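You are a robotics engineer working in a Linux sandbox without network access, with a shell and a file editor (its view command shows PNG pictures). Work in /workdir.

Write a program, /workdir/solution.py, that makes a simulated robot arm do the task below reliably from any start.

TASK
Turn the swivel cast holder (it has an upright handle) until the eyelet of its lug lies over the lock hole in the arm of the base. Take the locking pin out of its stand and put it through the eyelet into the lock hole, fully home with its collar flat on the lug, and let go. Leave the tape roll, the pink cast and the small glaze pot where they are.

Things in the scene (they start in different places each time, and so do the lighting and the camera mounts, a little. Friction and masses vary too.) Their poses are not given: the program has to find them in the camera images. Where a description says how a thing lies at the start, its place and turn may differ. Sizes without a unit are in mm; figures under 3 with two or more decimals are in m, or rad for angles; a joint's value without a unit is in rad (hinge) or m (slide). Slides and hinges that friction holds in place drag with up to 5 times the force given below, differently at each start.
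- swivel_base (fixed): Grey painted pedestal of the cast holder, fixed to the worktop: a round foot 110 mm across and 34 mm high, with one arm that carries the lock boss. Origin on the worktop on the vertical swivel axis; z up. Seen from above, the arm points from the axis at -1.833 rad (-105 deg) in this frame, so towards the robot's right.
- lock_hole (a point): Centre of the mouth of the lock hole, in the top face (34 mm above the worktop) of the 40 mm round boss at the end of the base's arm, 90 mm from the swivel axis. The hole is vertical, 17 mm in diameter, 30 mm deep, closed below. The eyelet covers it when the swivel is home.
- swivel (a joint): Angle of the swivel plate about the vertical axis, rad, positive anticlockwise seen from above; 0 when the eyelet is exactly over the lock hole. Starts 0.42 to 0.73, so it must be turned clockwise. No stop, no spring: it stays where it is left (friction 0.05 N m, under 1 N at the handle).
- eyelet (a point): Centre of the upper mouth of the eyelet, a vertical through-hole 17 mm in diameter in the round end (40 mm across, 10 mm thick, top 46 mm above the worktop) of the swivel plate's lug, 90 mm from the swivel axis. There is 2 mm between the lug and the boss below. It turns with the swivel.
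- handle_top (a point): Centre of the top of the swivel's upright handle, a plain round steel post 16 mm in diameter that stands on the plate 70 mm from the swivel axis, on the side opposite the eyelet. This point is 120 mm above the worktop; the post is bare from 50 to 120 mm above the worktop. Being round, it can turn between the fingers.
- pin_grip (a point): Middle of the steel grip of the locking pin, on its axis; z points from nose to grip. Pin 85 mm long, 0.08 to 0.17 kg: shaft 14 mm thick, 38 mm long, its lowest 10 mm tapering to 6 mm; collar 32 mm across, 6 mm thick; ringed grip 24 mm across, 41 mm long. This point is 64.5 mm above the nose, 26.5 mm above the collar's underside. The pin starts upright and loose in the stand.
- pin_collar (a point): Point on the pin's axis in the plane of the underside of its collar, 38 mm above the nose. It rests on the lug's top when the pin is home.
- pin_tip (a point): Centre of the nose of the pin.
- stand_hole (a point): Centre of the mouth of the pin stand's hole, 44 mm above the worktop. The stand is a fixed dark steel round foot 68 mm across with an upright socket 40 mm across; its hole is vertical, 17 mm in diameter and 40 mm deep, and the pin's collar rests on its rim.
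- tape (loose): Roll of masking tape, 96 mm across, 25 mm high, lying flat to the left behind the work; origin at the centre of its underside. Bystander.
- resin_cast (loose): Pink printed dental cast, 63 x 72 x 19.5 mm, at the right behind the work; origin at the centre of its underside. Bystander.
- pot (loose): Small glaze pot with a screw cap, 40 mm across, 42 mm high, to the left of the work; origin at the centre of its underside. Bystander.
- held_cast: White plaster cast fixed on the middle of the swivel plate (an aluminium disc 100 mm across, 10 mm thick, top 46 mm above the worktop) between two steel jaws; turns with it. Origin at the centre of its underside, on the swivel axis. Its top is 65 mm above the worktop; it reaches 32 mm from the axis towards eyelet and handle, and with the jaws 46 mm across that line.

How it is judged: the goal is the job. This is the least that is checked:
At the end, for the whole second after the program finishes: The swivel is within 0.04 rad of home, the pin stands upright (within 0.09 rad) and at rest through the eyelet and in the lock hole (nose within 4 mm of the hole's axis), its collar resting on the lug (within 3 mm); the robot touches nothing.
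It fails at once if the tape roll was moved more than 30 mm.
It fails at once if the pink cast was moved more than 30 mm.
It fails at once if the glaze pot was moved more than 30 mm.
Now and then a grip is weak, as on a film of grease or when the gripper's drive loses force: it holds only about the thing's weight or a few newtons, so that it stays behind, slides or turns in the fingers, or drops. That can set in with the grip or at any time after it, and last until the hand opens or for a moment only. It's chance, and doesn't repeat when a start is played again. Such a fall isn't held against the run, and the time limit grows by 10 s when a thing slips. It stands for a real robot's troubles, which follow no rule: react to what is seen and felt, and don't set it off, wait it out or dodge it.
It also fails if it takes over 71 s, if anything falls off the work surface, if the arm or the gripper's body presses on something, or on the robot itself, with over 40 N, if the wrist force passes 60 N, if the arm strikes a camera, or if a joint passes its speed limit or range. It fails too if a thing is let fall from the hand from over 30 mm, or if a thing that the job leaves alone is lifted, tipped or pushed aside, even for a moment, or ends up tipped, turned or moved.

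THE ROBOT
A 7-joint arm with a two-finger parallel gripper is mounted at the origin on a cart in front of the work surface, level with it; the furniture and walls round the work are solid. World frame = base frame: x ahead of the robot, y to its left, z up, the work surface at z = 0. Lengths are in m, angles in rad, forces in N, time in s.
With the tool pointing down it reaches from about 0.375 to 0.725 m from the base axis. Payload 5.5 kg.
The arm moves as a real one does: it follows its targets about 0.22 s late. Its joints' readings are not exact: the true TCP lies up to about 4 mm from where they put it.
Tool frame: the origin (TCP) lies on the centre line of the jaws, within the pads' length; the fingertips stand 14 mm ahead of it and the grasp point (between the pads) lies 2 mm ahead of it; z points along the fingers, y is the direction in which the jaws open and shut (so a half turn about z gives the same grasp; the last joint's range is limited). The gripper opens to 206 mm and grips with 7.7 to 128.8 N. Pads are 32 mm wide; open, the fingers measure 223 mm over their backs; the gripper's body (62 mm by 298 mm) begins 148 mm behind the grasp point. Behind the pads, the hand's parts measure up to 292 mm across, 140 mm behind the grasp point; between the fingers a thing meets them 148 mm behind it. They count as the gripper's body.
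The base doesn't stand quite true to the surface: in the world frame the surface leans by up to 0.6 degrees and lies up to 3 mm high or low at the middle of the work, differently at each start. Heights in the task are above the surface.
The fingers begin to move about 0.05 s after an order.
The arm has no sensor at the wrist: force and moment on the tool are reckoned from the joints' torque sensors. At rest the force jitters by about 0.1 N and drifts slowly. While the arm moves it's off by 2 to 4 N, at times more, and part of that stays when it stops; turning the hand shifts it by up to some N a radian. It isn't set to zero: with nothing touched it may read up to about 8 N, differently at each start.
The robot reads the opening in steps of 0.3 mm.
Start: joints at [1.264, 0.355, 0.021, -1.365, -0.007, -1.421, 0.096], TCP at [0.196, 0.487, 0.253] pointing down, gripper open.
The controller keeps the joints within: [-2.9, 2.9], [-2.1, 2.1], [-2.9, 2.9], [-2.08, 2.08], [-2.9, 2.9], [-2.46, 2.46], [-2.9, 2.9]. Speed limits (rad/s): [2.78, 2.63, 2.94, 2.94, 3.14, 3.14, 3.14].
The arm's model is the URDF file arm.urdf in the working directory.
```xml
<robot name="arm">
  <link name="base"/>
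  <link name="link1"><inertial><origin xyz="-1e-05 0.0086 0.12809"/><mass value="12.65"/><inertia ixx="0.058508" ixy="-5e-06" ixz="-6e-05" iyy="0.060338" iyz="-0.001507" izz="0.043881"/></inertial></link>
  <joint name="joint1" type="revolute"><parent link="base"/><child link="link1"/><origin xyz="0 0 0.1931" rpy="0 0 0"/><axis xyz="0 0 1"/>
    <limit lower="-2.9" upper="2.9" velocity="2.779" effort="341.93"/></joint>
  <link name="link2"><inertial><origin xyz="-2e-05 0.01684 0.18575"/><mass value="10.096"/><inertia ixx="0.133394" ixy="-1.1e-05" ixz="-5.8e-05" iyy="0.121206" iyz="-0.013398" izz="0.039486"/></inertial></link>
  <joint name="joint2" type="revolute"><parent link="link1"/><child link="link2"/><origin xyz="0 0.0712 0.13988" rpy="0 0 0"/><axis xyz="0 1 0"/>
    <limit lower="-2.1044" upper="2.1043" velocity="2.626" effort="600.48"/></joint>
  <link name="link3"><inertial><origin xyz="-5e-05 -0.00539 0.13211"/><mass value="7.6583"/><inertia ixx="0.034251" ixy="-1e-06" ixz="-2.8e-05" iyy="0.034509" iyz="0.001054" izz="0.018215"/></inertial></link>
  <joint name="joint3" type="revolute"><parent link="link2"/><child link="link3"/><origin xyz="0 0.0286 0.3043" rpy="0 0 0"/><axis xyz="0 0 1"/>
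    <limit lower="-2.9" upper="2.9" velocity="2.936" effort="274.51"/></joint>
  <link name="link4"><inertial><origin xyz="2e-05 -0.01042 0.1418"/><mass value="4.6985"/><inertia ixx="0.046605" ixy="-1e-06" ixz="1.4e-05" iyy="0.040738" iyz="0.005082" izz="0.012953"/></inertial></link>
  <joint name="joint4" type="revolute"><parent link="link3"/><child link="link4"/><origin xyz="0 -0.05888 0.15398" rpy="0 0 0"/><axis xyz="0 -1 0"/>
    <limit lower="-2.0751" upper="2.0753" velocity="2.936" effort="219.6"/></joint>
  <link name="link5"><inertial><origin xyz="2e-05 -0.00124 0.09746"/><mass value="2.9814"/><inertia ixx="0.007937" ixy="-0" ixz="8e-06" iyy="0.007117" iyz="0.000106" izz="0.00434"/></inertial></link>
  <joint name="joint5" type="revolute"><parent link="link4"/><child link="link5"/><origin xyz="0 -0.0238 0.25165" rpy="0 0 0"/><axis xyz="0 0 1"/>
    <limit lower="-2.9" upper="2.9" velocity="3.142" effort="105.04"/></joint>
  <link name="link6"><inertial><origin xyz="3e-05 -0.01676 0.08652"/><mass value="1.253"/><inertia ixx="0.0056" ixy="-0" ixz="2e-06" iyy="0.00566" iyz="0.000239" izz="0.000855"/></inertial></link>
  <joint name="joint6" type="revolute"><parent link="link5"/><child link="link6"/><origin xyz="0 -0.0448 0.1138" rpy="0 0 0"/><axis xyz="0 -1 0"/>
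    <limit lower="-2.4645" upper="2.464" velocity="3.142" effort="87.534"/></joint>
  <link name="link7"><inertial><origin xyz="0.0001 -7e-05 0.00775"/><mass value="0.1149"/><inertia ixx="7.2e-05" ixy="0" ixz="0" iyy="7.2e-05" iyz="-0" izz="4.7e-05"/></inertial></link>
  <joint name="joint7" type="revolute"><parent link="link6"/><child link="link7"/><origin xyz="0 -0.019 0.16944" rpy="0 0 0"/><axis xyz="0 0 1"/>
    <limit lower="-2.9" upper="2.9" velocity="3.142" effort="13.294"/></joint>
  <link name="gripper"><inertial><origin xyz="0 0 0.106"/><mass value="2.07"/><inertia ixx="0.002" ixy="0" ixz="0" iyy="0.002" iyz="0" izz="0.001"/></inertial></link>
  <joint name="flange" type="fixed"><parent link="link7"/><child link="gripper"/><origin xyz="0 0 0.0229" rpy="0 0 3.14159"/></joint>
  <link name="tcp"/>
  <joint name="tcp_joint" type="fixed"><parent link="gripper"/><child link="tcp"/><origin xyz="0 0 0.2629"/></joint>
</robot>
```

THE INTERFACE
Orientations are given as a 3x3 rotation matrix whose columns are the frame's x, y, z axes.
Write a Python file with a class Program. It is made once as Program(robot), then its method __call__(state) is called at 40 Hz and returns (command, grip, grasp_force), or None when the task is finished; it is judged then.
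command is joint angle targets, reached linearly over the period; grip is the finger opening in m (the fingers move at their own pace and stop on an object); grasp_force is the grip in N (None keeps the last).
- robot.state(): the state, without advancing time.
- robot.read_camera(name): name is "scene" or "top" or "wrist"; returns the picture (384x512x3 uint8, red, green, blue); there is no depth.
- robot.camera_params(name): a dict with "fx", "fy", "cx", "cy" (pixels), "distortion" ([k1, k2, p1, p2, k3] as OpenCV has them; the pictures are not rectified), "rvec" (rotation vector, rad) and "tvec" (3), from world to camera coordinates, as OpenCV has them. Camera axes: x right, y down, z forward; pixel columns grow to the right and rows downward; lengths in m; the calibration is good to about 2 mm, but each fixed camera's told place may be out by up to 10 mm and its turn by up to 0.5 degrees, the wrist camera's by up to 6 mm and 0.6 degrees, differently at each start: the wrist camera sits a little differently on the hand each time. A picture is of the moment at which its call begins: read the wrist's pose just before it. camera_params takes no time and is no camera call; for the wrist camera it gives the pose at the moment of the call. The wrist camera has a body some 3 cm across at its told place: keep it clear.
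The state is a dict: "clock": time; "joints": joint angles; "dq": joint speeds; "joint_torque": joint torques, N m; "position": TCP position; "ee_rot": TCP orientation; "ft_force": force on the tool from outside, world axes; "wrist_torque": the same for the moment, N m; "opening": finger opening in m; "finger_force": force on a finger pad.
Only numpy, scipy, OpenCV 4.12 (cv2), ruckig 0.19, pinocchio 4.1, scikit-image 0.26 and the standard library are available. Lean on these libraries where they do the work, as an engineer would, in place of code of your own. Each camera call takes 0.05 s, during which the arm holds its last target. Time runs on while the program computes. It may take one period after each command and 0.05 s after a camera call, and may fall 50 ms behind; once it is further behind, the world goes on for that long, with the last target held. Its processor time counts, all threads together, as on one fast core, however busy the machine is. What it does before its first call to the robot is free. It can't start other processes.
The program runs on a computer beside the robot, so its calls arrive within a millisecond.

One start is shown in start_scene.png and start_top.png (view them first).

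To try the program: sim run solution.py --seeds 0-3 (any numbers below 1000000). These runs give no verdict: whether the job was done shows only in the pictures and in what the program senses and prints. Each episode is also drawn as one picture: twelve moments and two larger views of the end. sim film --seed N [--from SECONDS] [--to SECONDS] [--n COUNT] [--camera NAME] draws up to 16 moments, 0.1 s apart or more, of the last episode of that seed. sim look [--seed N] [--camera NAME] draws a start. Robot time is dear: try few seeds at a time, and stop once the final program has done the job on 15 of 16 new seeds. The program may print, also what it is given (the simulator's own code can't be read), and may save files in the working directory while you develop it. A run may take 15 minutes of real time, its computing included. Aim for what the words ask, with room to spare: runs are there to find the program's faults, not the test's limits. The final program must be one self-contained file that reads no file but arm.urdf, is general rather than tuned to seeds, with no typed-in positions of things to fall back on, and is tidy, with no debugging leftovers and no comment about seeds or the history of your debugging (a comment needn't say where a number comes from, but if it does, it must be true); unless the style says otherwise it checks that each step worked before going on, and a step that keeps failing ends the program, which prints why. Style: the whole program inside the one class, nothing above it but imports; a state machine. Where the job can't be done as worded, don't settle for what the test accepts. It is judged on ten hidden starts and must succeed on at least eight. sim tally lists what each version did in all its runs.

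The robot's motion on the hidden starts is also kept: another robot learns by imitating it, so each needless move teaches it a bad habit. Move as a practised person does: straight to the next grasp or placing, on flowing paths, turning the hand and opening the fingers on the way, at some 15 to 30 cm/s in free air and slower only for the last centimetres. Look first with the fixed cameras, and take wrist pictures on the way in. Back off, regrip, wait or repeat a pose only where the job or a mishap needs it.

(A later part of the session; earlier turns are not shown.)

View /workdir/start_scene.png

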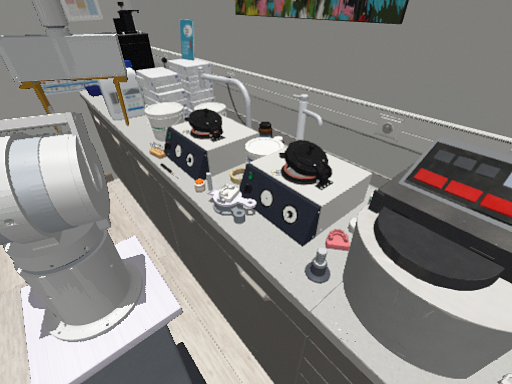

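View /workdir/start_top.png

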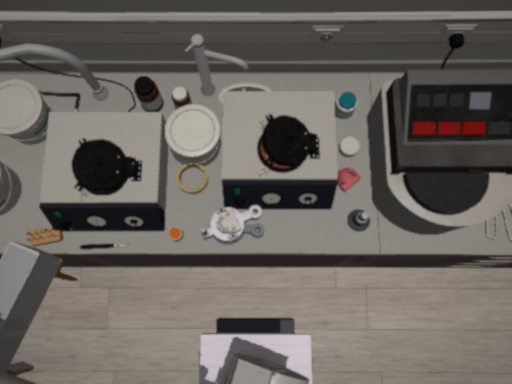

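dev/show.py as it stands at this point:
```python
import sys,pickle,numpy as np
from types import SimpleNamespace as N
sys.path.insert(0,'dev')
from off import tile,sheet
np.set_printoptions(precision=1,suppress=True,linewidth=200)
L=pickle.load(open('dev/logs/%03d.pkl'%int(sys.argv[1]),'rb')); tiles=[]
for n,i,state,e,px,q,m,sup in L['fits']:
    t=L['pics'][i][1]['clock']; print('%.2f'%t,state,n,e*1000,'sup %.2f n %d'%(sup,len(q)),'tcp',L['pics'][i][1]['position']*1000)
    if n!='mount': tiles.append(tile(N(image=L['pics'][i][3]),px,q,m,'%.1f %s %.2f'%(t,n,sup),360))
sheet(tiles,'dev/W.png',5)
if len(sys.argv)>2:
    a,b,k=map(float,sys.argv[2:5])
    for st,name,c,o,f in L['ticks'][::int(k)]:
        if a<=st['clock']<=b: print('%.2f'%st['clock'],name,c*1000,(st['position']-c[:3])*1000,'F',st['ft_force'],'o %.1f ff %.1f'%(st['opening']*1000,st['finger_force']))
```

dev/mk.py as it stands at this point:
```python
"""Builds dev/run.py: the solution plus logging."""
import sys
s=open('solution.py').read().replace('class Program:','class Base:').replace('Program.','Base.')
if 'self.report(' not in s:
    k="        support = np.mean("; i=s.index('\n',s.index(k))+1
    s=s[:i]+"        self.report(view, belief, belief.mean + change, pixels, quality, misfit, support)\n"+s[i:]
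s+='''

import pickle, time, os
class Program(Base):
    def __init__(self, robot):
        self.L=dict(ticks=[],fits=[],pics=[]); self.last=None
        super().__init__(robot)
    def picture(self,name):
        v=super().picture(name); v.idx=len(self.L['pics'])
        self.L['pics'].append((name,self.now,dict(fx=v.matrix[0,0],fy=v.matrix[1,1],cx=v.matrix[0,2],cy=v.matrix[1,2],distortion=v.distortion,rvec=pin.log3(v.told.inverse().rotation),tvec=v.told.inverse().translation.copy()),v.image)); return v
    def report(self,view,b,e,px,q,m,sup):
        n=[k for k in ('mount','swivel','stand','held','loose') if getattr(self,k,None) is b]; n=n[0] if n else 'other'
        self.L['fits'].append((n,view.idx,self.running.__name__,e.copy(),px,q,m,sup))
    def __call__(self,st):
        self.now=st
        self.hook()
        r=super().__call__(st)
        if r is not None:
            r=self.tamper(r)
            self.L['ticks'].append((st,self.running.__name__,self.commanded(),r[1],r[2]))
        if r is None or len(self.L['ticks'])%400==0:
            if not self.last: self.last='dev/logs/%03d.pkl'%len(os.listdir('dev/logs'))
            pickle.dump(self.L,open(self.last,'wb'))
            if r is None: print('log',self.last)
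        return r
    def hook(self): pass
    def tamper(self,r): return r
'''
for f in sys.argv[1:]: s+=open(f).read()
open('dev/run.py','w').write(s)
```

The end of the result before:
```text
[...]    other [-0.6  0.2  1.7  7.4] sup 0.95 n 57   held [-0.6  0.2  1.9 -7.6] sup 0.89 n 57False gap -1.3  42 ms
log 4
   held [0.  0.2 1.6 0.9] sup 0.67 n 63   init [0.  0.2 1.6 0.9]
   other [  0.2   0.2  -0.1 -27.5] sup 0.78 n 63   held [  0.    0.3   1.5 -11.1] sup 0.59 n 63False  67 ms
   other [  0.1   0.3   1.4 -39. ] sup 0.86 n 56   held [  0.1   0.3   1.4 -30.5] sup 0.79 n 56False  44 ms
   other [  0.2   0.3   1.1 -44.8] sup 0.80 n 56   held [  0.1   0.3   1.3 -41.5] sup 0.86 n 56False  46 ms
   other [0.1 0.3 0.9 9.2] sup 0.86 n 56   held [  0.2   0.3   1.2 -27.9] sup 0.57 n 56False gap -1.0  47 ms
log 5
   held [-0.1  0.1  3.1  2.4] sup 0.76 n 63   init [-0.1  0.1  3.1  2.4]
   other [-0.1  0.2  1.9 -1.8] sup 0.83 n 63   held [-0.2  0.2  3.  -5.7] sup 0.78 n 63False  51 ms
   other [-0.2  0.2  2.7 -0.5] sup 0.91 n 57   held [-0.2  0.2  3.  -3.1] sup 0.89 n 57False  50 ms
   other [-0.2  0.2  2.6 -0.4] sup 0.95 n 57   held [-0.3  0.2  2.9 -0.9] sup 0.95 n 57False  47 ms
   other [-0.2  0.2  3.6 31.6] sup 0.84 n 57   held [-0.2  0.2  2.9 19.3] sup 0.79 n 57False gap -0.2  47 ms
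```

```bash
cd /workdir; cat > dev/sum.py <<'E'
import sys,pickle,numpy as np,cv2
np.set_printoptions(precision=1,suppress=True,linewidth=200)
T=[]
for k in map(int,sys.argv[1:]):
    L=pickle.load(open('dev/logs/%03d.pkl'%k,'rb')); tk=L['ticks']; F0=tk[0][0]['ft_force']; out=[]; i=0
    while i<len(tk):
        j=i
        while j<len(tk) and tk[j][1]==tk[i][1]: j+=1
        out.append('%s@%.1f F%.0f'%(tk[i][1],tk[i][0]['clock'],max(np.linalg.norm(t[0]['ft_force']-F0) for t in tk[i:j]))); i=j
    sw=[f for f in L['fits'] if f[0]=='swivel']; h=[f for f in L['fits'] if f[0]=='held']; lo=[f for f in L['fits'] if f[0]=='loose']
    print(k,' '.join(out))
    e=sw[-1][3]; a=e[3:].mean(); lock=e[:3]+[.09*np.cos(a),.09*np.sin(a),.046]
    print('   angle',np.array([f[3][4]-f[3][3] for f in sw])*1000,'tilt',np.array([f[3][3] for f in h])*1000,'end',(lo[-1][3][:3]-lock)*1000 if lo else None,'minsup',{n:round(float(min(f[7] for f in L['fits'] if f[0]==n)),2) for n in set(f[0] for f in L['fits'])})
    im=[p for p in L['pics'] if p[0]=='wrist'][-1][3]
    t=cv2.resize((255*(im[130:270,170:350,::-1]/255.)**.7).astype(np.uint8),None,fx=2.4,fy=2.4,interpolation=cv2.INTER_CUBIC); cv2.putText(t,str(k),(3,20),0,.7,(255,0,255),2); T.append(t)
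T+=[T[0]*0]*(-len(T)%4); cv2.imwrite('dev/S.png',np.vstack([np.hstack(T[i:i+4]) for i in range(0,len(T),4)]))
E
sed -i "s/self.last='dev\/logs\/%03d.pkl'%len(os.listdir('dev\/logs'))/self.last='dev\/logs\/%03d.pkl'%len(os.listdir('dev\/logs')); open(self.last,'w').close()/" dev/mk.py; python dev/mk.py; sim run dev/run.py --seeds 200-207 | grep -v drawn; python dev/sum.py $(seq 6 13)
```

View /workdir/dev/S.png

```text
seed 200: stopped at 3.42 s: the force at the wrist passed 60 N (3.42 s, 0.26 s of it while the program computed)
  peaks (forces smoothed over 0.04 s; joint_speed as a share of its limit): {'wrist_N': 77.67, 'joint_speed': 0.19}
seed 201: ran (19.41 s, 0.46 s of it while the program computed)
  peaks (forces smoothed over 0.04 s; joint_speed as a share of its limit): {'wrist_N': 23.04, 'joint_speed': 0.3}
  printed:
    9.0 s: the pin slips as it is lifted; going to return_pin
    11.4 s: the pin slips as it is lifted; going to return_pin
    Done: the swivel is home and locked.
    log dev/logs/009.pkl
seed 202: ran (13.5 s, 0.4 s of it while the program computed)
  peaks (forces smoothed over 0.04 s; joint_speed as a share of its limit): {'wrist_N': 28.73, 'joint_speed': 0.28}
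  printed:
    Done: the swivel is home and locked.
    log dev/logs/006.pkl
seed 203: ran (14.43 s, 0.26 s of it while the program computed)
  peaks (forces smoothed over 0.04 s; joint_speed as a share of its limit): {'wrist_N': 36.55, 'joint_speed': 0.29}
  printed:
    Done: the swivel is home and locked.
    log dev/logs/007.pkl
seed 204: ran (15.55 s, 0.35 s of it while the program computed)
  peaks (forces smoothed over 0.04 s; joint_speed as a share of its limit): {'wrist_N': 55.52, 'joint_speed': 0.26}
  printed:
    11.3 s: the pin stops 37 mm short of home; going to carry_pin
    Done: the swivel is home and locked.
    log dev/logs/008.pkl
seed 205: ran (13.84 s, 0.22 s of it while the program computed)
  peaks (forces smoothed over 0.04 s; joint_speed as a share of its limit): {'wrist_N': 26.98, 'joint_speed': 0.29}
  printed:
    Done: the swivel is home and locked.
    log dev/logs/010.pkl
seed 206: ran (13.78 s, 0.21 s of it while the program computed)
  peaks (forces smoothed over 0.04 s; joint_speed as a share of its limit): {'wrist_N': 28.97, 'joint_speed': 0.3}
  printed:
    Done: the swivel is home and locked.
    log dev/logs/011.pkl
seed 207: ran (14.06 s, 0.41 s of it while the program computed)
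  peaks (forces smoothed over 0.04 s; joint_speed as a share of its limit): {'wrist_N': 29.61, 'joint_speed': 0.27}
  printed:
    Done: the swivel is home and locked.
    log dev/logs/012.pkl
8 run
6 survey@0.0 F0 reach_handle@0.5 F6 turn_swivel@3.9 F18 reach_pin@5.3 F5 grasp_pin@7.1 F5 lift_pin@7.8 F14 carry_pin@8.4 F8 insert_pin@9.4 F37 check_pin@11.8 F5
   angle [512.3 511.4   2.3   1.8] tilt [104.8 105.3 111.9 111.6 118.6] end [ 1.1 -0.6 -0.9] minsup {'other': 0.71, 'mount': 1.0, 'held': 0.77, 'stand': 0.9, 'swivel': 0.6, 'loose': 0.96}
7 survey@0.0 F0 reach_handle@0.4 F9 turn_swivel@3.5 F15 reach_pin@5.1 F10 grasp_pin@7.5 F6 lift_pin@8.2 F11 carry_pin@8.8 F7 insert_pin@10.4 F42 check_pin@12.8 F7
   angle [598.7 610.2  13.6  14.2] tilt [102.8  99.7  93.6  95.3 106. ] end [-0.4  1.4  0.3] minsup {'other': 0.79, 'mount': 1.0, 'held': 0.75, 'stand': 0.83, 'swivel': 0.46, 'loose': 0.83}
8 survey@0.0 F0 reach_handle@0.5 F5 turn_swivel@3.7 F26 reach_pin@5.2 F5 grasp_pin@7.2 F5 lift_pin@8.0 F15 carry_pin@8.6 F6 insert_pin@9.9 F60 check_pin@13.9 F4
   angle [429.3 428.2  19.3  19.    9.7] tilt [106.3 104.8 106.  110.  110.1  98.7  94.9  96.5] end [-2.9  0.2  1.9] minsup {'other': 0.84, 'mount': 1.0, 'held': 0.81, 'stand': 0.86, 'swivel': 0.46, 'loose': 0.73}
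9 survey@0.0 F0 reach_handle@0.5 F5 turn_swivel@3.8 F21 reach_pin@5.4 F6 grasp_pin@7.6 F6 lift_pin@8.4 F15 return_pin@9.0 F5 grasp_pin@9.6 F7 lift_pin@10.8 F13 return_pin@11.4 F5 grasp_pin@12.1 F7 lift_pin@13.2 F16 carry_pin@13.8 F8 insert_pin@15.2 F31 check_pin@17.7 F5
   angle [637.5 635.8  -4.3  -4.2] tilt [106.6 102.3 104.  105.4 104.6 110.9 128.2 131.7 142.4] end [ 2.1 -1.  -1.4] minsup {'other': 0.69, 'mount': 0.99, 'held': 0.42, 'stand': 0.9, 'swivel': 0.52, 'loose': 0.99}
10 survey@0.0 F0 reach_handle@0.3 F6 turn_swivel@3.8 F20 reach_pin@5.3 F7 grasp_pin@7.3 F6 lift_pin@8.0 F15 carry_pin@8.6 F6 insert_pin@9.8 F37 check_pin@12.2 F5
   angle [582.4 582.6  -6.2  -5.6] tilt [106.5 107.4 110.7 116.1 115.7] end [ 1.3 -0.5 -1. ] minsup {'other': 0.9, 'mount': 1.0, 'held': 0.85, 'stand': 0.91, 'swivel': 0.61, 'loose': 0.95}
11 survey@0.0 F0 reach_handle@0.3 F5 turn_swivel@3.7 F19 reach_pin@5.4 F6 grasp_pin@7.3 F4 lift_pin@8.1 F16 carry_pin@8.7 F5 insert_pin@9.8 F38 check_pin@12.1 F5
   angle [693.1 694.3  -3.1  -3.4] tilt [107.7 105.7 114.5 114.9 107.4] end [ 1.6 -0.7 -0. ] minsup {'other': 0.87, 'mount': 1.0, 'held': 0.79, 'stand': 0.75, 'swivel': 0.45, 'loose': 0.88}
12 survey@0.0 F0 reach_handle@0.5 F7 turn_swivel@4.0 F16 reach_pin@5.4 F9 grasp_pin@7.4 F6 lift_pin@8.2 F12 carry_pin@8.8 F9 insert_pin@10.0 F37 check_pin@12.4 F7
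   angle [458.4 458.2  -1.8  -1.4] tilt [107.9 102.1 106.6 107.8 109.4] end [ 1.6 -0.5 -1. ] minsup {'other': 0.74, 'mount': 1.0, 'held': 0.73, 'stand': 0.89, 'swivel': 0.67, 'loose': 0.92}
Traceback (most recent call last):
  File "/workdir/dev/sum.py", line 5, in <module>
    L=pickle.load(open('dev/logs/%03d.pkl'%k,'rb')); tk=L['ticks']; F0=tk[0][0]['ft_force']; out=[]; i=0
                  ~~~~^^^^^^^^^^^^^^^^^^^^^^^^^^^^
FileNotFoundError: [Errno 2] No such file or directory: 'dev/logs/013.pkl'
```

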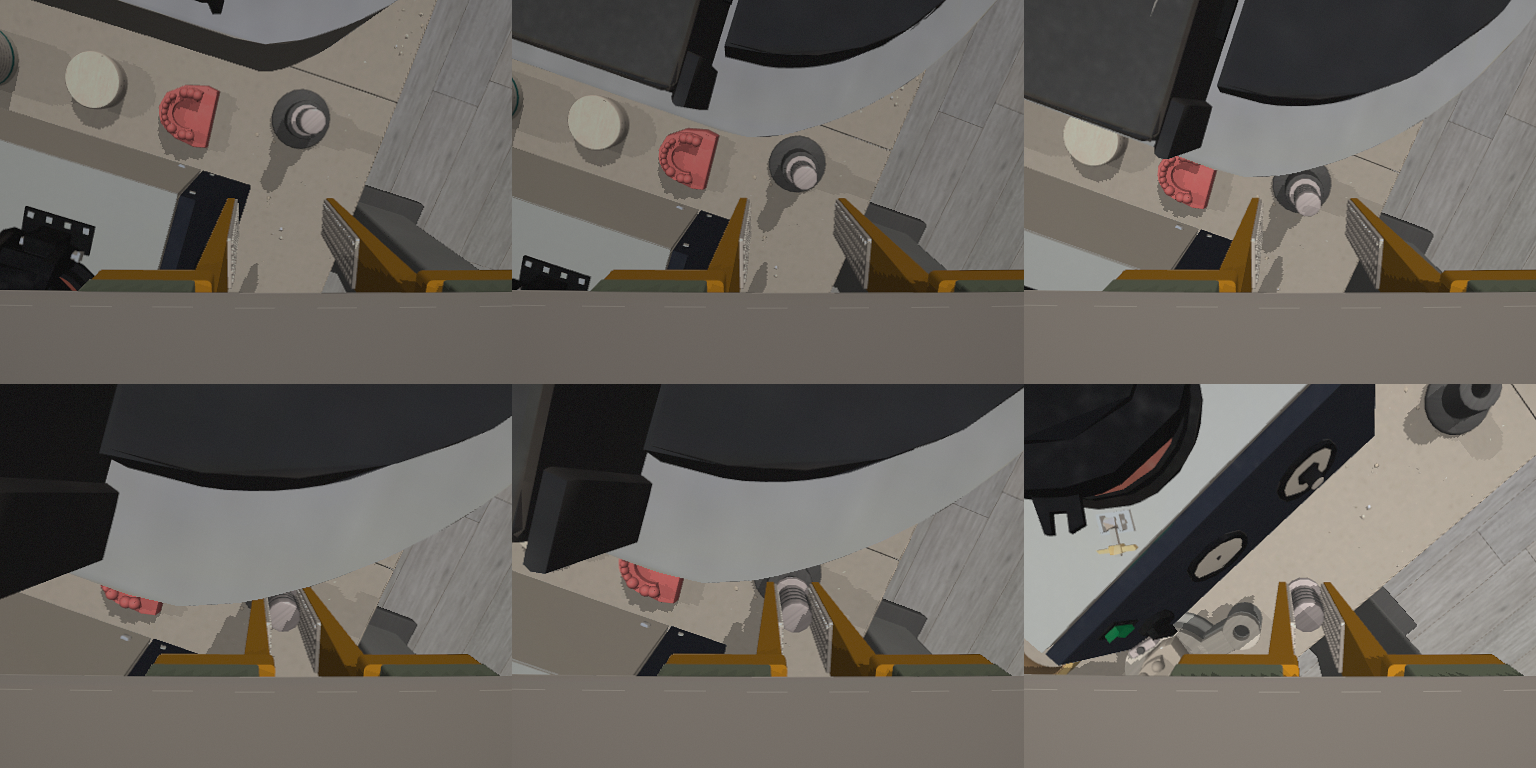

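```bash
cd /workdir; python dev/show.py 6 10.9 12 1 | tail -45; python dev/show.py 8 9.5 12.6 2; sim film --seed 200 --from 2.3 --to 3.42 --n 12 --camera wrist
```

View /workdir/dev/W.png

```text
9.40 carry_pin swivel [  461.1     7.8    -3.  -1801.6 -1799.8] sup 0.60 n 183 tcp [438.6 -98.6 127.8]
11.30 insert_pin other [ -0.8   0.1   1.5 115.9] sup 0.71 n 62 tcp [441.6 -80.3  69.4]
11.30 insert_pin held [ -0.9   0.1   1.1 118.6] sup 0.81 n 62 tcp [441.6 -80.3  69.4]
12.15 check_pin loose [441.8 -80.4  42.1] sup 0.96 n 102 tcp [442.9 -79.6 115.2]
10.90 insert_pin [ 441.3  -80.2   70.4 -600.  -111.6] [-0.3  0.1  2.8] F [ 0.3 -1.1  1.9] o 23.3 ff 28.0
10.93 insert_pin [ 441.3  -80.2   70.1 -600.  -111.6] [-0.2  0.1  2.8] F [-0.  -1.4  1.5] o 23.3 ff 28.0
10.95 insert_pin [ 441.3  -80.2   69.9 -600.  -111.6] [-0.1  0.   2.7] F [ 0.  -0.8  1.8] o 23.3 ff 28.0
10.97 insert_pin [ 441.3  -80.2   69.6 -600.  -111.6] [0.  0.  2.7] F [-0.2 -0.8  1.7] o 23.3 ff 28.0
11.05 insert_pin [ 441.3  -80.2   69.4 -600.  -111.6] [ 0.2 -0.   2.2] F [-0.7 -0.6  1.8] o 23.3 ff 28.0
11.07 insert_pin [ 441.3  -80.2   69.1 -600.  -111.6] [ 0.2 -0.   2.2] F [-0.6 -1.   2. ] o 23.3 ff 28.0
11.10 insert_pin [ 441.3  -80.2   68.9 -600.  -111.6] [0.2 0.  2.3] F [-0.5 -0.8  2.1] o 23.3 ff 28.0
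11.12 insert_pin [ 441.3  -80.2   68.6 -600.  -111.6] [0.1 0.  2.3] F [-0.2 -1.   2.1] o 23.3 ff 28.0
11.15 insert_pin [ 441.3  -80.2   68.4 -600.  -111.6] [0.1 0.  2.3] F [-0.1 -1.1  2.4] o 23.3 ff 28.0
11.18 insert_pin [ 441.3  -80.2   68.1 -600.  -111.6] [0.1 0.  2.3] F [-0.2 -1.2  2.7] o 23.3 ff 28.0
11.20 insert_pin [ 441.3  -80.2   67.9 -600.  -111.6] [0.1 0.  2.4] F [-0.4 -1.2  3. ] o 23.3 ff 28.0
11.22 insert_pin [ 441.3  -80.2   67.6 -600.  -111.6] [0.1 0.  2.4] F [-0.6 -1.3  2.7] o 23.3 ff 28.0
11.25 insert_pin [ 441.3  -80.2   67.4 -600.  -111.6] [0.1 0.  2.4] F [-0.3 -1.7  2.5] o 23.3 ff 28.0
11.28 insert_pin [ 441.3  -80.2   67.1 -600.  -111.6] [0.2 0.  2.4] F [-0.6 -2.   5.3] o 23.3 ff 28.0
11.30 insert_pin [ 441.3  -80.2   69.4 -600.  -111.6] [ 0.3 -0.1  0. ] F [-0.2 -2.2 12.8] o 23.3 ff 28.0
11.38 insert_pin [ 441.3  -80.2   69.4 -600.  -111.6] [ 0.9 -0.3 -0.3] F [-3.8  1.6 33.6] o 23.3 ff 28.0
11.40 insert_pin [ 441.3  -80.2   69.4 -600.  -111.6] [ 1.  -0.4 -0.3] F [-5.3  2.4 38.8] o 23.3 ff 28.0
11.43 insert_pin [ 441.3  -80.2   69.4 -600.  -111.6] [ 1.  -0.4 -0.5] F [-2.7 -2.8  1.1] o 25.1 ff 0.0
11.45 insert_pin [ 441.3  -80.2   69.4 -600.  -111.6] [ 1.  -0.4 -0.6] F [ 1.3 -3.   3.6] o 29.0 ff 0.0
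11.47 insert_pin [ 441.3  -80.2   69.5 -600.  -111.6] [ 0.8 -0.4 -0.9] F [-1.  -3.3  2.2] o 33.8 ff 0.0
11.50 insert_pin [ 441.3  -80.2   69.8 -600.  -111.6] [ 0.7 -0.4 -1.2] F [-0.4 -2.7  2.8] o 39.2 ff 0.0
11.53 insert_pin [ 441.3  -80.2   70.4 -600.  -111.6] [ 0.6 -0.4 -1.9] F [-0.4 -3.2  2.7] o 45.1 ff 0.0
11.55 insert_pin [ 441.3  -80.2   71.3 -600.  -111.6] [ 0.6 -0.4 -2.8] F [-0.7 -3.1  2.6] o 50.5 ff 0.0
11.57 insert_pin [ 441.3  -80.2   72.8 -600.  -111.6] [ 0.6 -0.4 -4.2] F [-0.4 -3.2  2.9] o 53.5 ff 0.0
11.60 insert_pin [ 441.3  -80.2   74.7 -600.  -111.6] [ 0.6 -0.4 -6.2] F [-0.6 -3.3  2.9] o 55.6 ff 0.0
11.62 insert_pin [ 441.3  -80.2   77.3 -600.  -111.6] [ 0.6 -0.4 -8.7] F [-0.5 -3.2  3. ] o 56.8 ff 0.0
11.65 insert_pin [ 441.3  -80.2   80.3 -600.  -111.6] [  0.6  -0.4 -11.8] F [-0.5 -3.3  2.9] o 57.4 ff 0.0
11.68 insert_pin [ 441.3  -80.2   83.7 -600.  -111.6] [  0.6  -0.4 -15.2] F [-0.5 -3.3  3. ] o 57.7 ff 0.0
11.70 insert_pin [ 441.3  -80.2   87.5 -600.  -111.6] [  0.4  -0.3 -18.9] F [ 1.2 -3.7  3.3] o 58.0 ff 0.0
11.72 insert_pin [ 441.3  -80.2   91.4 -600.  -111.6] [ -0.4  -0.1 -23. ] F [ 1.6 -3.3  2.4] o 58.0 ff 0.0
11.75 insert_pin [ 441.3  -80.2   95.5 -600.  -111.6] [ -1.6   0.3 -27. ] F [ 1.2 -3.7  1.8] o 58.3 ff 0.0
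11.78 insert_pin [ 441.3  -80.2   99.6 -600.  -111.6] [ -2.9   0.8 -30.7] F [ 0.4 -3.6 -0.2] o 58.3 ff 0.0
11.80 insert_pin [ 441.3  -80.2  103.7 -600.  -111.6] [ -4.1   1.2 -33.8] F [-0.2 -4.1 -0.4] o 58.3 ff 0.0
11.82 check_pin [ 441.3  -80.2  107.6 -600.  -111.6] [ -4.9   1.3 -36.1] F [ 0.4 -3.2 -1.5] o 58.3 ff 0.0
11.85 check_pin [ 441.3  -80.2  111.2 -600.  -111.6] [ -5.3   1.2 -37.5] F [-1.  -3.7 -1.7] o 58.3 ff 0.0
11.88 check_pin [ 441.3  -80.2  114.5 -600.  -111.6] [ -5.2   1.  -37.8] F [-1.8 -3.3 -2.2] o 58.3 ff 0.0
11.90 check_pin [ 441.3  -80.2  117.4 -600.  -111.6] [ -4.7   0.7 -37.2] F [-0.8 -3.8 -2.1] o 58.3 ff 0.0
11.93 check_pin [ 441.3  -80.2  119.8 -600.  -111.6] [ -4.    0.5 -35.8] F [ 0.2 -4.3 -1.2] o 58.3 ff 0.0
11.95 check_pin [ 441.3  -80.2  121.5 -600.  -111.6] [ -3.1   0.3 -33.5] F [-0.  -4.3 -0.1] o 58.3 ff 0.0
11.97 check_pin [ 441.3  -80.2  122.8 -600.  -111.6] [ -2.2   0.2 -30.7] F [ 1.9 -4.   0.9] o 58.3 ff 0.0
12.00 check_pin [ 441.3  -80.2  123.6 -600.  -111.6] [ -1.3   0.2 -27.5] F [ 2.8 -3.3  1.6] o 58.3 ff 0.0
0.00 survey mount [ 0.4 -0.5 -2.4  0.6  0.9  4.4] sup 1.00 n 112 tcp [195.4 486.9 252.1]
1.68 reach_handle mount [ 0.8 -0.5 -3.5  0.3  0.9  5.9] sup 1.00 n 112 tcp [321.2 321.8 232.8]
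2.62 reach_handle swivel [  467.1    65.4    -1.5 -1896.3 -1467. ] sup 0.76 n 387 tcp [457.8 139.7 207.2]
2.95 reach_handle swivel [  466.9    65.5    -1.5 -1895.6 -1467.4] sup 0.78 n 373 tcp [466.3 134.  179.8]
4.62 turn_swivel swivel [  466.7    65.9    -1.6 -1895.  -1875.7] sup 0.46 n 321 tcp [484.8 134.2 105.1]
6.65 reach_pin stand [ 432.2 -230.4   -2.     0.    -0.3] sup 0.91 n 274 tcp [ 453.6 -161.4  159.7]
6.92 reach_pin stand [ 432.2 -229.6   -2.2    0.    -0.3] sup 0.92 n 275 tcp [ 442.6 -217.1  157. ]
7.25 reach_pin stand [ 432.2 -229.3   -2.5    0.1   -0.3] sup 0.86 n 279 tcp [ 441.1 -233.9  139.1]
8.03 grasp_pin held [ -1.    0.1   1.1 106.3] sup 0.84 n 62 tcp [ 433.  -230.1   69.4]
8.62 lift_pin other [ -0.7   0.1  -0.2 107.3] sup 0.84 n 62 tcp [ 431.7 -228.8   89.9]
8.62 lift_pin held [ -1.    0.1   1.  104.8] sup 0.92 n 62 tcp [ 431.7 -228.8   89.9]
9.35 carry_pin other [ -0.9   0.1   1.8 104. ] sup 0.87 n 61 tcp [ 432.  -165.8  130.1]
9.35 carry_pin held [ -0.8   0.1   0.9 106. ] sup 0.87 n 61 tcp [ 432.  -165.8  130.1]
9.90 carry_pin other [ -0.8   0.2   1.8 106.8] sup 0.84 n 62 tcp [436.9 -38.6 129.2]
9.90 carry_pin held [ -0.7   0.2   0.9 110. ] sup 0.87 n 62 tcp [436.9 -38.6 129.2]
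9.90 carry_pin swivel [  466.7    66.7    -1.2 -1895.2 -1876.1] sup 0.51 n 166 tcp [436.9 -38.6 129.2]
10.62 insert_pin other [ -0.6   0.2   1.4 106.2] sup 0.92 n 62 tcp [439.6 -18.9 109.7]
10.62 insert_pin held [ -0.6   0.2   1.  110.1] sup 0.95 n 62 tcp [439.6 -18.9 109.7]
11.35 carry_pin other [-0.2  0.2 -0.7 99.1] sup 0.84 n 62 tcp [440.7 -18.4 127.1]
11.35 carry_pin held [-0.6  0.2  0.9 98.7] sup 0.89 n 62 tcp [440.7 -18.4 127.1]
11.40 carry_pin other [-0.4  0.2 -0.4 97.4] sup 0.85 n 62 tcp [440.2 -18.3 127.4]
11.40 carry_pin held [-0.6  0.2  0.8 94.9] sup 0.82 n 62 tcp [440.2 -18.3 127.4]
11.40 carry_pin swivel [  466.4    68.     -1.6 -1895.  -1885.4] sup 0.61 n 178 tcp [440.2 -18.3 127.4]
13.35 insert_pin other [ -0.4   0.2  -1.2 102.7] sup 0.85 n 62 tcp [438.8 -17.5  69.7]
13.35 insert_pin held [-0.7  0.3  0.7 96.5] sup 0.81 n 62 tcp [438.8 -17.5  69.7]
14.20 check_pin loose [435.2 -17.2  46.4] sup 0.73 n 102 tcp [440.2 -16.6 115.4]
9.50 carry_pin [ 437.9  -70.3  128.4 -748.7 -103.6] [ -4.2 -55.3   1.5] F [ 2.8  0.3 -3.9] o 23.3 ff 28.0
9.55 carry_pin [ 438.3  -57.3  128.3 -710.  -103.9] [ -4.2 -57.4   1.5] F [ 0.5 -2.3 -2.7] o 23.3 ff 28.0
9.60 carry_pin [ 438.7  -45.7  128.2 -675.8 -104.2] [ -4.  -58.6   1.7] F [ 2.9 -1.7 -2.6] o 23.3 ff 28.0
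9.65 carry_pin [ 439.1  -36.3  128.1 -647.9 -104.4] [ -3.7 -57.    1.7] F [ 2.2 -1.6 -2.3] o 23.3 ff 28.0
9.70 carry_pin [ 439.3  -29.1  128.1 -626.6 -104.6] [ -3.5 -52.3   1.7] F [ 1.3 -1.7 -1.9] o 23.3 ff 28.0
9.75 carry_pin [ 439.5  -24.2  128.1 -612.  -104.7] [ -3.3 -45.1   1.5] F [ 1.4 -1.5 -1.1] o 23.3 ff 28.0
9.80 carry_pin [ 439.6  -21.4  128.  -603.9 -104.8] [ -3.1 -36.2   1.4] F [ 1.6 -1.2 -2.6] o 23.3 ff 28.0
9.85 carry_pin [ 439.6  -20.3  128.  -600.6 -104.8] [ -2.9 -26.9   1.3] F [ 2.5 -0.1 -3. ] o 23.3 ff 28.0
9.90 insert_pin [ 439.6  -20.1  128.  -600.  -104.8] [ -2.7 -18.5   1.2] F [-0.1 -0.8 -4.3] o 23.3 ff 28.0
10.00 insert_pin [ 439.6  -20.1  127.6 -600.  -104.8] [-1.3 -7.3  1.5] F [-1.   0.2 -3.2] o 23.3 ff 28.0
10.05 insert_pin [ 439.6  -20.1  126.2 -600.  -105. ] [-0.8 -4.6  2.7] F [-0.4 -0.7 -3.8] o 23.3 ff 28.0
10.10 insert_pin [ 439.6  -20.   123.8 -600.  -105.2] [-0.5 -3.2  4.8] F [-0.5 -1.7 -2.7] o 23.3 ff 28.0
10.15 insert_pin [ 439.6  -20.   121.3 -600.  -105.5] [-0.2 -2.7  7. ] F [-0.1 -1.8 -1.8] o 23.3 ff 28.0
10.20 insert_pin [ 439.6  -19.9  118.8 -600.  -105.7] [ 0.2 -2.4  9.1] F [-0.3 -1.8 -1.6] o 23.3 ff 28.0
10.25 insert_pin [ 439.6  -19.9  116.3 -600.  -105.9] [ 0.8 -2.2 10.9] F [-0.1 -1.6 -1.2] o 23.3 ff 28.0
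10.30 insert_pin [ 439.5  -19.8  113.8 -600.  -106.2] [ 1.2 -2.  12.5] F [ 0.1 -0.7 -0.8] o 23.3 ff 28.0
10.35 insert_pin [ 439.5  -19.8  111.3 -600.  -106.4] [ 1.4 -1.8 13.5] F [ 0.8 -0.2 -1.3] o 23.3 ff 28.0
10.40 insert_pin [ 439.5  -19.7  108.8 -600.  -106.7] [ 1.3 -1.8 13.9] F [ 0.3 -0.7  0.2] o 23.3 ff 28.0
10.45 insert_pin [ 439.5  -19.6  106.4 -600.  -106.9] [ 1.  -1.4 13.7] F [ 0.4 -0.6 -0.7] o 23.3 ff 28.0
10.50 insert_pin [ 439.5  -19.6  103.9 -600.  -107.2] [ 0.6 -0.5 13.2] F [ 1.3  0.2 -0.5] o 23.3 ff 28.0
10.55 insert_pin [ 439.5  -19.5  101.4 -600.  -107.4] [ 0.3  0.2 12.7] F [ 0.9 -0.1 -1.3] o 23.3 ff 28.0
10.60 insert_pin [ 439.5  -19.5   98.9 -600.  -107.7] [ 0.1  0.5 12.2] F [0.4 0.9 0.1] o 23.3 ff 28.0
10.70 insert_pin [ 439.5  -19.5  109.8 -600.  -107.7] [ 2.5 -0.4 -2.6] F [ 0.2  1.5 58. ] o 23.3 ff 28.0
10.75 insert_pin [ 439.5  -19.5  110.7 -600.  -107.8] [ 4.3 -0.8 -4.5] F [ 1.7  3.  55.6] o 23.3 ff 28.0
10.80 insert_pin [ 439.4  -19.4  113.  -600.  -108.1] [ 4.5 -0.9 -7.1] F [ 0.5  3.6 55.7] o 23.3 ff 28.0
10.85 insert_pin [ 439.4  -19.3  116.5 -600.  -108.6] [  4.5  -1.  -10.7] F [ 1.5  3.2 52.8] o 23.3 ff 28.0
10.90 insert_pin [ 439.4  -19.2  120.5 -600.  -109.1] [  4.1  -1.  -14.5] F [ 4.6  3.2 37.9] o 23.3 ff 28.0
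10.95 insert_pin [ 439.3  -19.1  124.2 -600.  -109.6] [  2.4  -0.7 -17.7] F [ 4.7  1.2 11.2] o 23.3 ff 28.0
11.00 insert_pin [ 439.3  -19.   126.8 -600.  -110. ] [ -0.2   0.1 -19.5] F [ 1.5 -0.8 -4. ] o 23.3 ff 28.0
11.05 insert_pin [ 439.3  -19.   128.  -600.  -110.1] [ -2.4   0.8 -19. ] F [ 1.3 -0.7 -4.9] o 23.3 ff 28.0
11.10 insert_pin [ 439.3  -19.   128.3 -600.  -110.1] [ -3.4   0.8 -16.2] F [ 0.3 -0.4 -5.1] o 23.3 ff 28.0
11.15 insert_pin [ 439.3  -19.   128.3 -600.  -110.1] [ -2.8   0.6 -12.2] F [ 0.  -0.3 -4. ] o 23.3 ff 28.0
11.20 insert_pin [ 439.3  -19.   128.3 -600.  -110.1] [-1.2  0.4 -8. ] F [ 0.7  0.9 -4.1] o 23.3 ff 28.0
11.25 insert_pin [ 439.3  -19.   128.3 -600.  -110.1] [ 0.4  0.4 -4.6] F [ 0.2  1.1 -5.2] o 23.3 ff 28.0
11.30 insert_pin [ 439.3  -19.   128.3 -600.  -110.1] [ 1.3  0.5 -2.3] F [ 0.2  0.2 -4.1] o 23.3 ff 28.0
11.35 insert_pin [ 439.3  -19.   128.2 -600.  -110.1] [ 1.4  0.6 -1.1] F [ 0.1  0.7 -3.7] o 23.3 ff 28.0
11.50 insert_pin [ 439.3  -18.9  127.8 -600.  -110. ] [ 0.   0.5 -0.4] F [-0.1 -0.3 -4. ] o 23.3 ff 28.0
11.55 insert_pin [ 439.3  -18.9  126.4 -600.  -109.6] [-0.2  0.3  1.1] F [ 0.3 -0.5 -3.7] o 23.3 ff 28.0
11.60 insert_pin [ 439.2  -18.8  124.1 -600.  -109. ] [-0.3  0.1  3.4] F [ 0.1 -0.2 -3.8] o 23.3 ff 28.0
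11.65 insert_pin [ 439.2  -18.8  121.6 -600.  -108.2] [-0.2 -0.   6. ] F [ 0.4 -0.1 -3.9] o 23.3 ff 28.0
11.70 insert_pin [ 439.2  -18.7  119.1 -600.  -107.5] [-0.2 -0.1  8.5] F [ 0.4  0.  -3.9] o 23.3 ff 28.0
11.75 insert_pin [ 439.2  -18.6  116.6 -600.  -106.8] [-0.2 -0.1 11. ] F [ 0.4 -0.  -4. ] o 23.3 ff 28.0
11.80 insert_pin [ 439.1  -18.6  114.1 -600.  -106.1] [ 0.5 -0.2 13.4] F [-0.2  0.7 -2.9] o 23.3 ff 28.0
11.85 insert_pin [ 439.1  -18.5  111.6 -600.  -105.4] [ 2.2 -0.6 15.3] F [ 0.8  1.3 -1.6] o 23.3 ff 28.0
11.90 insert_pin [ 439.1  -18.4  109.1 -600.  -104.7] [ 3.  -0.9 15.9] F [ 2.3  1.3 -0.8] o 23.3 ff 28.0
11.95 insert_pin [ 439.   -18.4  106.6 -600.  -104. ] [ 2.5 -1.  15.5] F [ 1.2 -0.2 -1.7] o 23.3 ff 28.0
12.00 insert_pin [ 439.   -18.3  104.1 -600.  -103.2] [ 1.5 -1.  14.5] F [ 1.7  0.7 -1.3] o 23.3 ff 28.0
12.05 insert_pin [ 439.   -18.2  101.6 -600.  -102.5] [ 0.5 -0.8 13.4] F [ 1.   0.  -0.2] o 23.3 ff 28.0
12.10 insert_pin [ 439.   -18.2   99.1 -600.  -101.8] [-0.2 -0.7 12.5] F [ 1.   0.6 -0.2] o 23.3 ff 28.0
12.15 insert_pin [ 438.9  -18.1   96.6 -600.  -101.1] [-0.4 -0.6 12. ] F [ 0.4  0.6 -1.4] o 23.3 ff 28.0
12.20 insert_pin [ 438.9  -18.    94.1 -600.  -100.4] [-0.3 -0.6 11.8] F [ 1.   0.9 -0.6] o 23.3 ff 28.0
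12.25 insert_pin [ 438.9  -18.    91.6 -600.   -99.7] [-0.2 -0.6 11.8] F [-0.2  1.2  0.8] o 23.3 ff 28.0
12.30 insert_pin [ 438.8  -17.9   89.1 -600.   -99. ] [-0.2 -0.6 11.8] F [-0.5  0.7  0.6] o 23.3 ff 28.0
12.35 insert_pin [ 438.8  -17.8   86.6 -600.   -98.3] [-0.1 -0.6 11.9] F [0.4 1.  1. ] o 23.3 ff 28.0
12.40 insert_pin [ 438.8  -17.8   84.1 -600.   -97.5] [-0.  -0.6 11.9] F [ 0.5  1.1 -0.2] o 23.3 ff 28.0
12.45 insert_pin [ 438.8  -17.7   81.6 -600.   -96.8] [-0.  -0.6 11.8] F [ 0.8  0.8 -0.1] o 23.3 ff 28.0
12.50 insert_pin [ 438.7  -17.6   79.1 -600.   -96.1] [-0.  -0.5 11.8] F [ 0.6  0.2 -0.5] o 23.3 ff 28.0
12.55 insert_pin [ 438.7  -17.6   76.8 -600.   -95.4] [ 0.1 -0.5 11.6] F [ 0.3 -0.3  0.2] o 23.3 ff 28.0
12.60 insert_pin [ 438.7  -17.5   75.1 -600.   -95. ] [ 0.1 -0.4 10.8] F [ 0.2  1.2 -0.1] o 23.3 ff 28.0
picture: /workdir/pics/part_0_200.png
```

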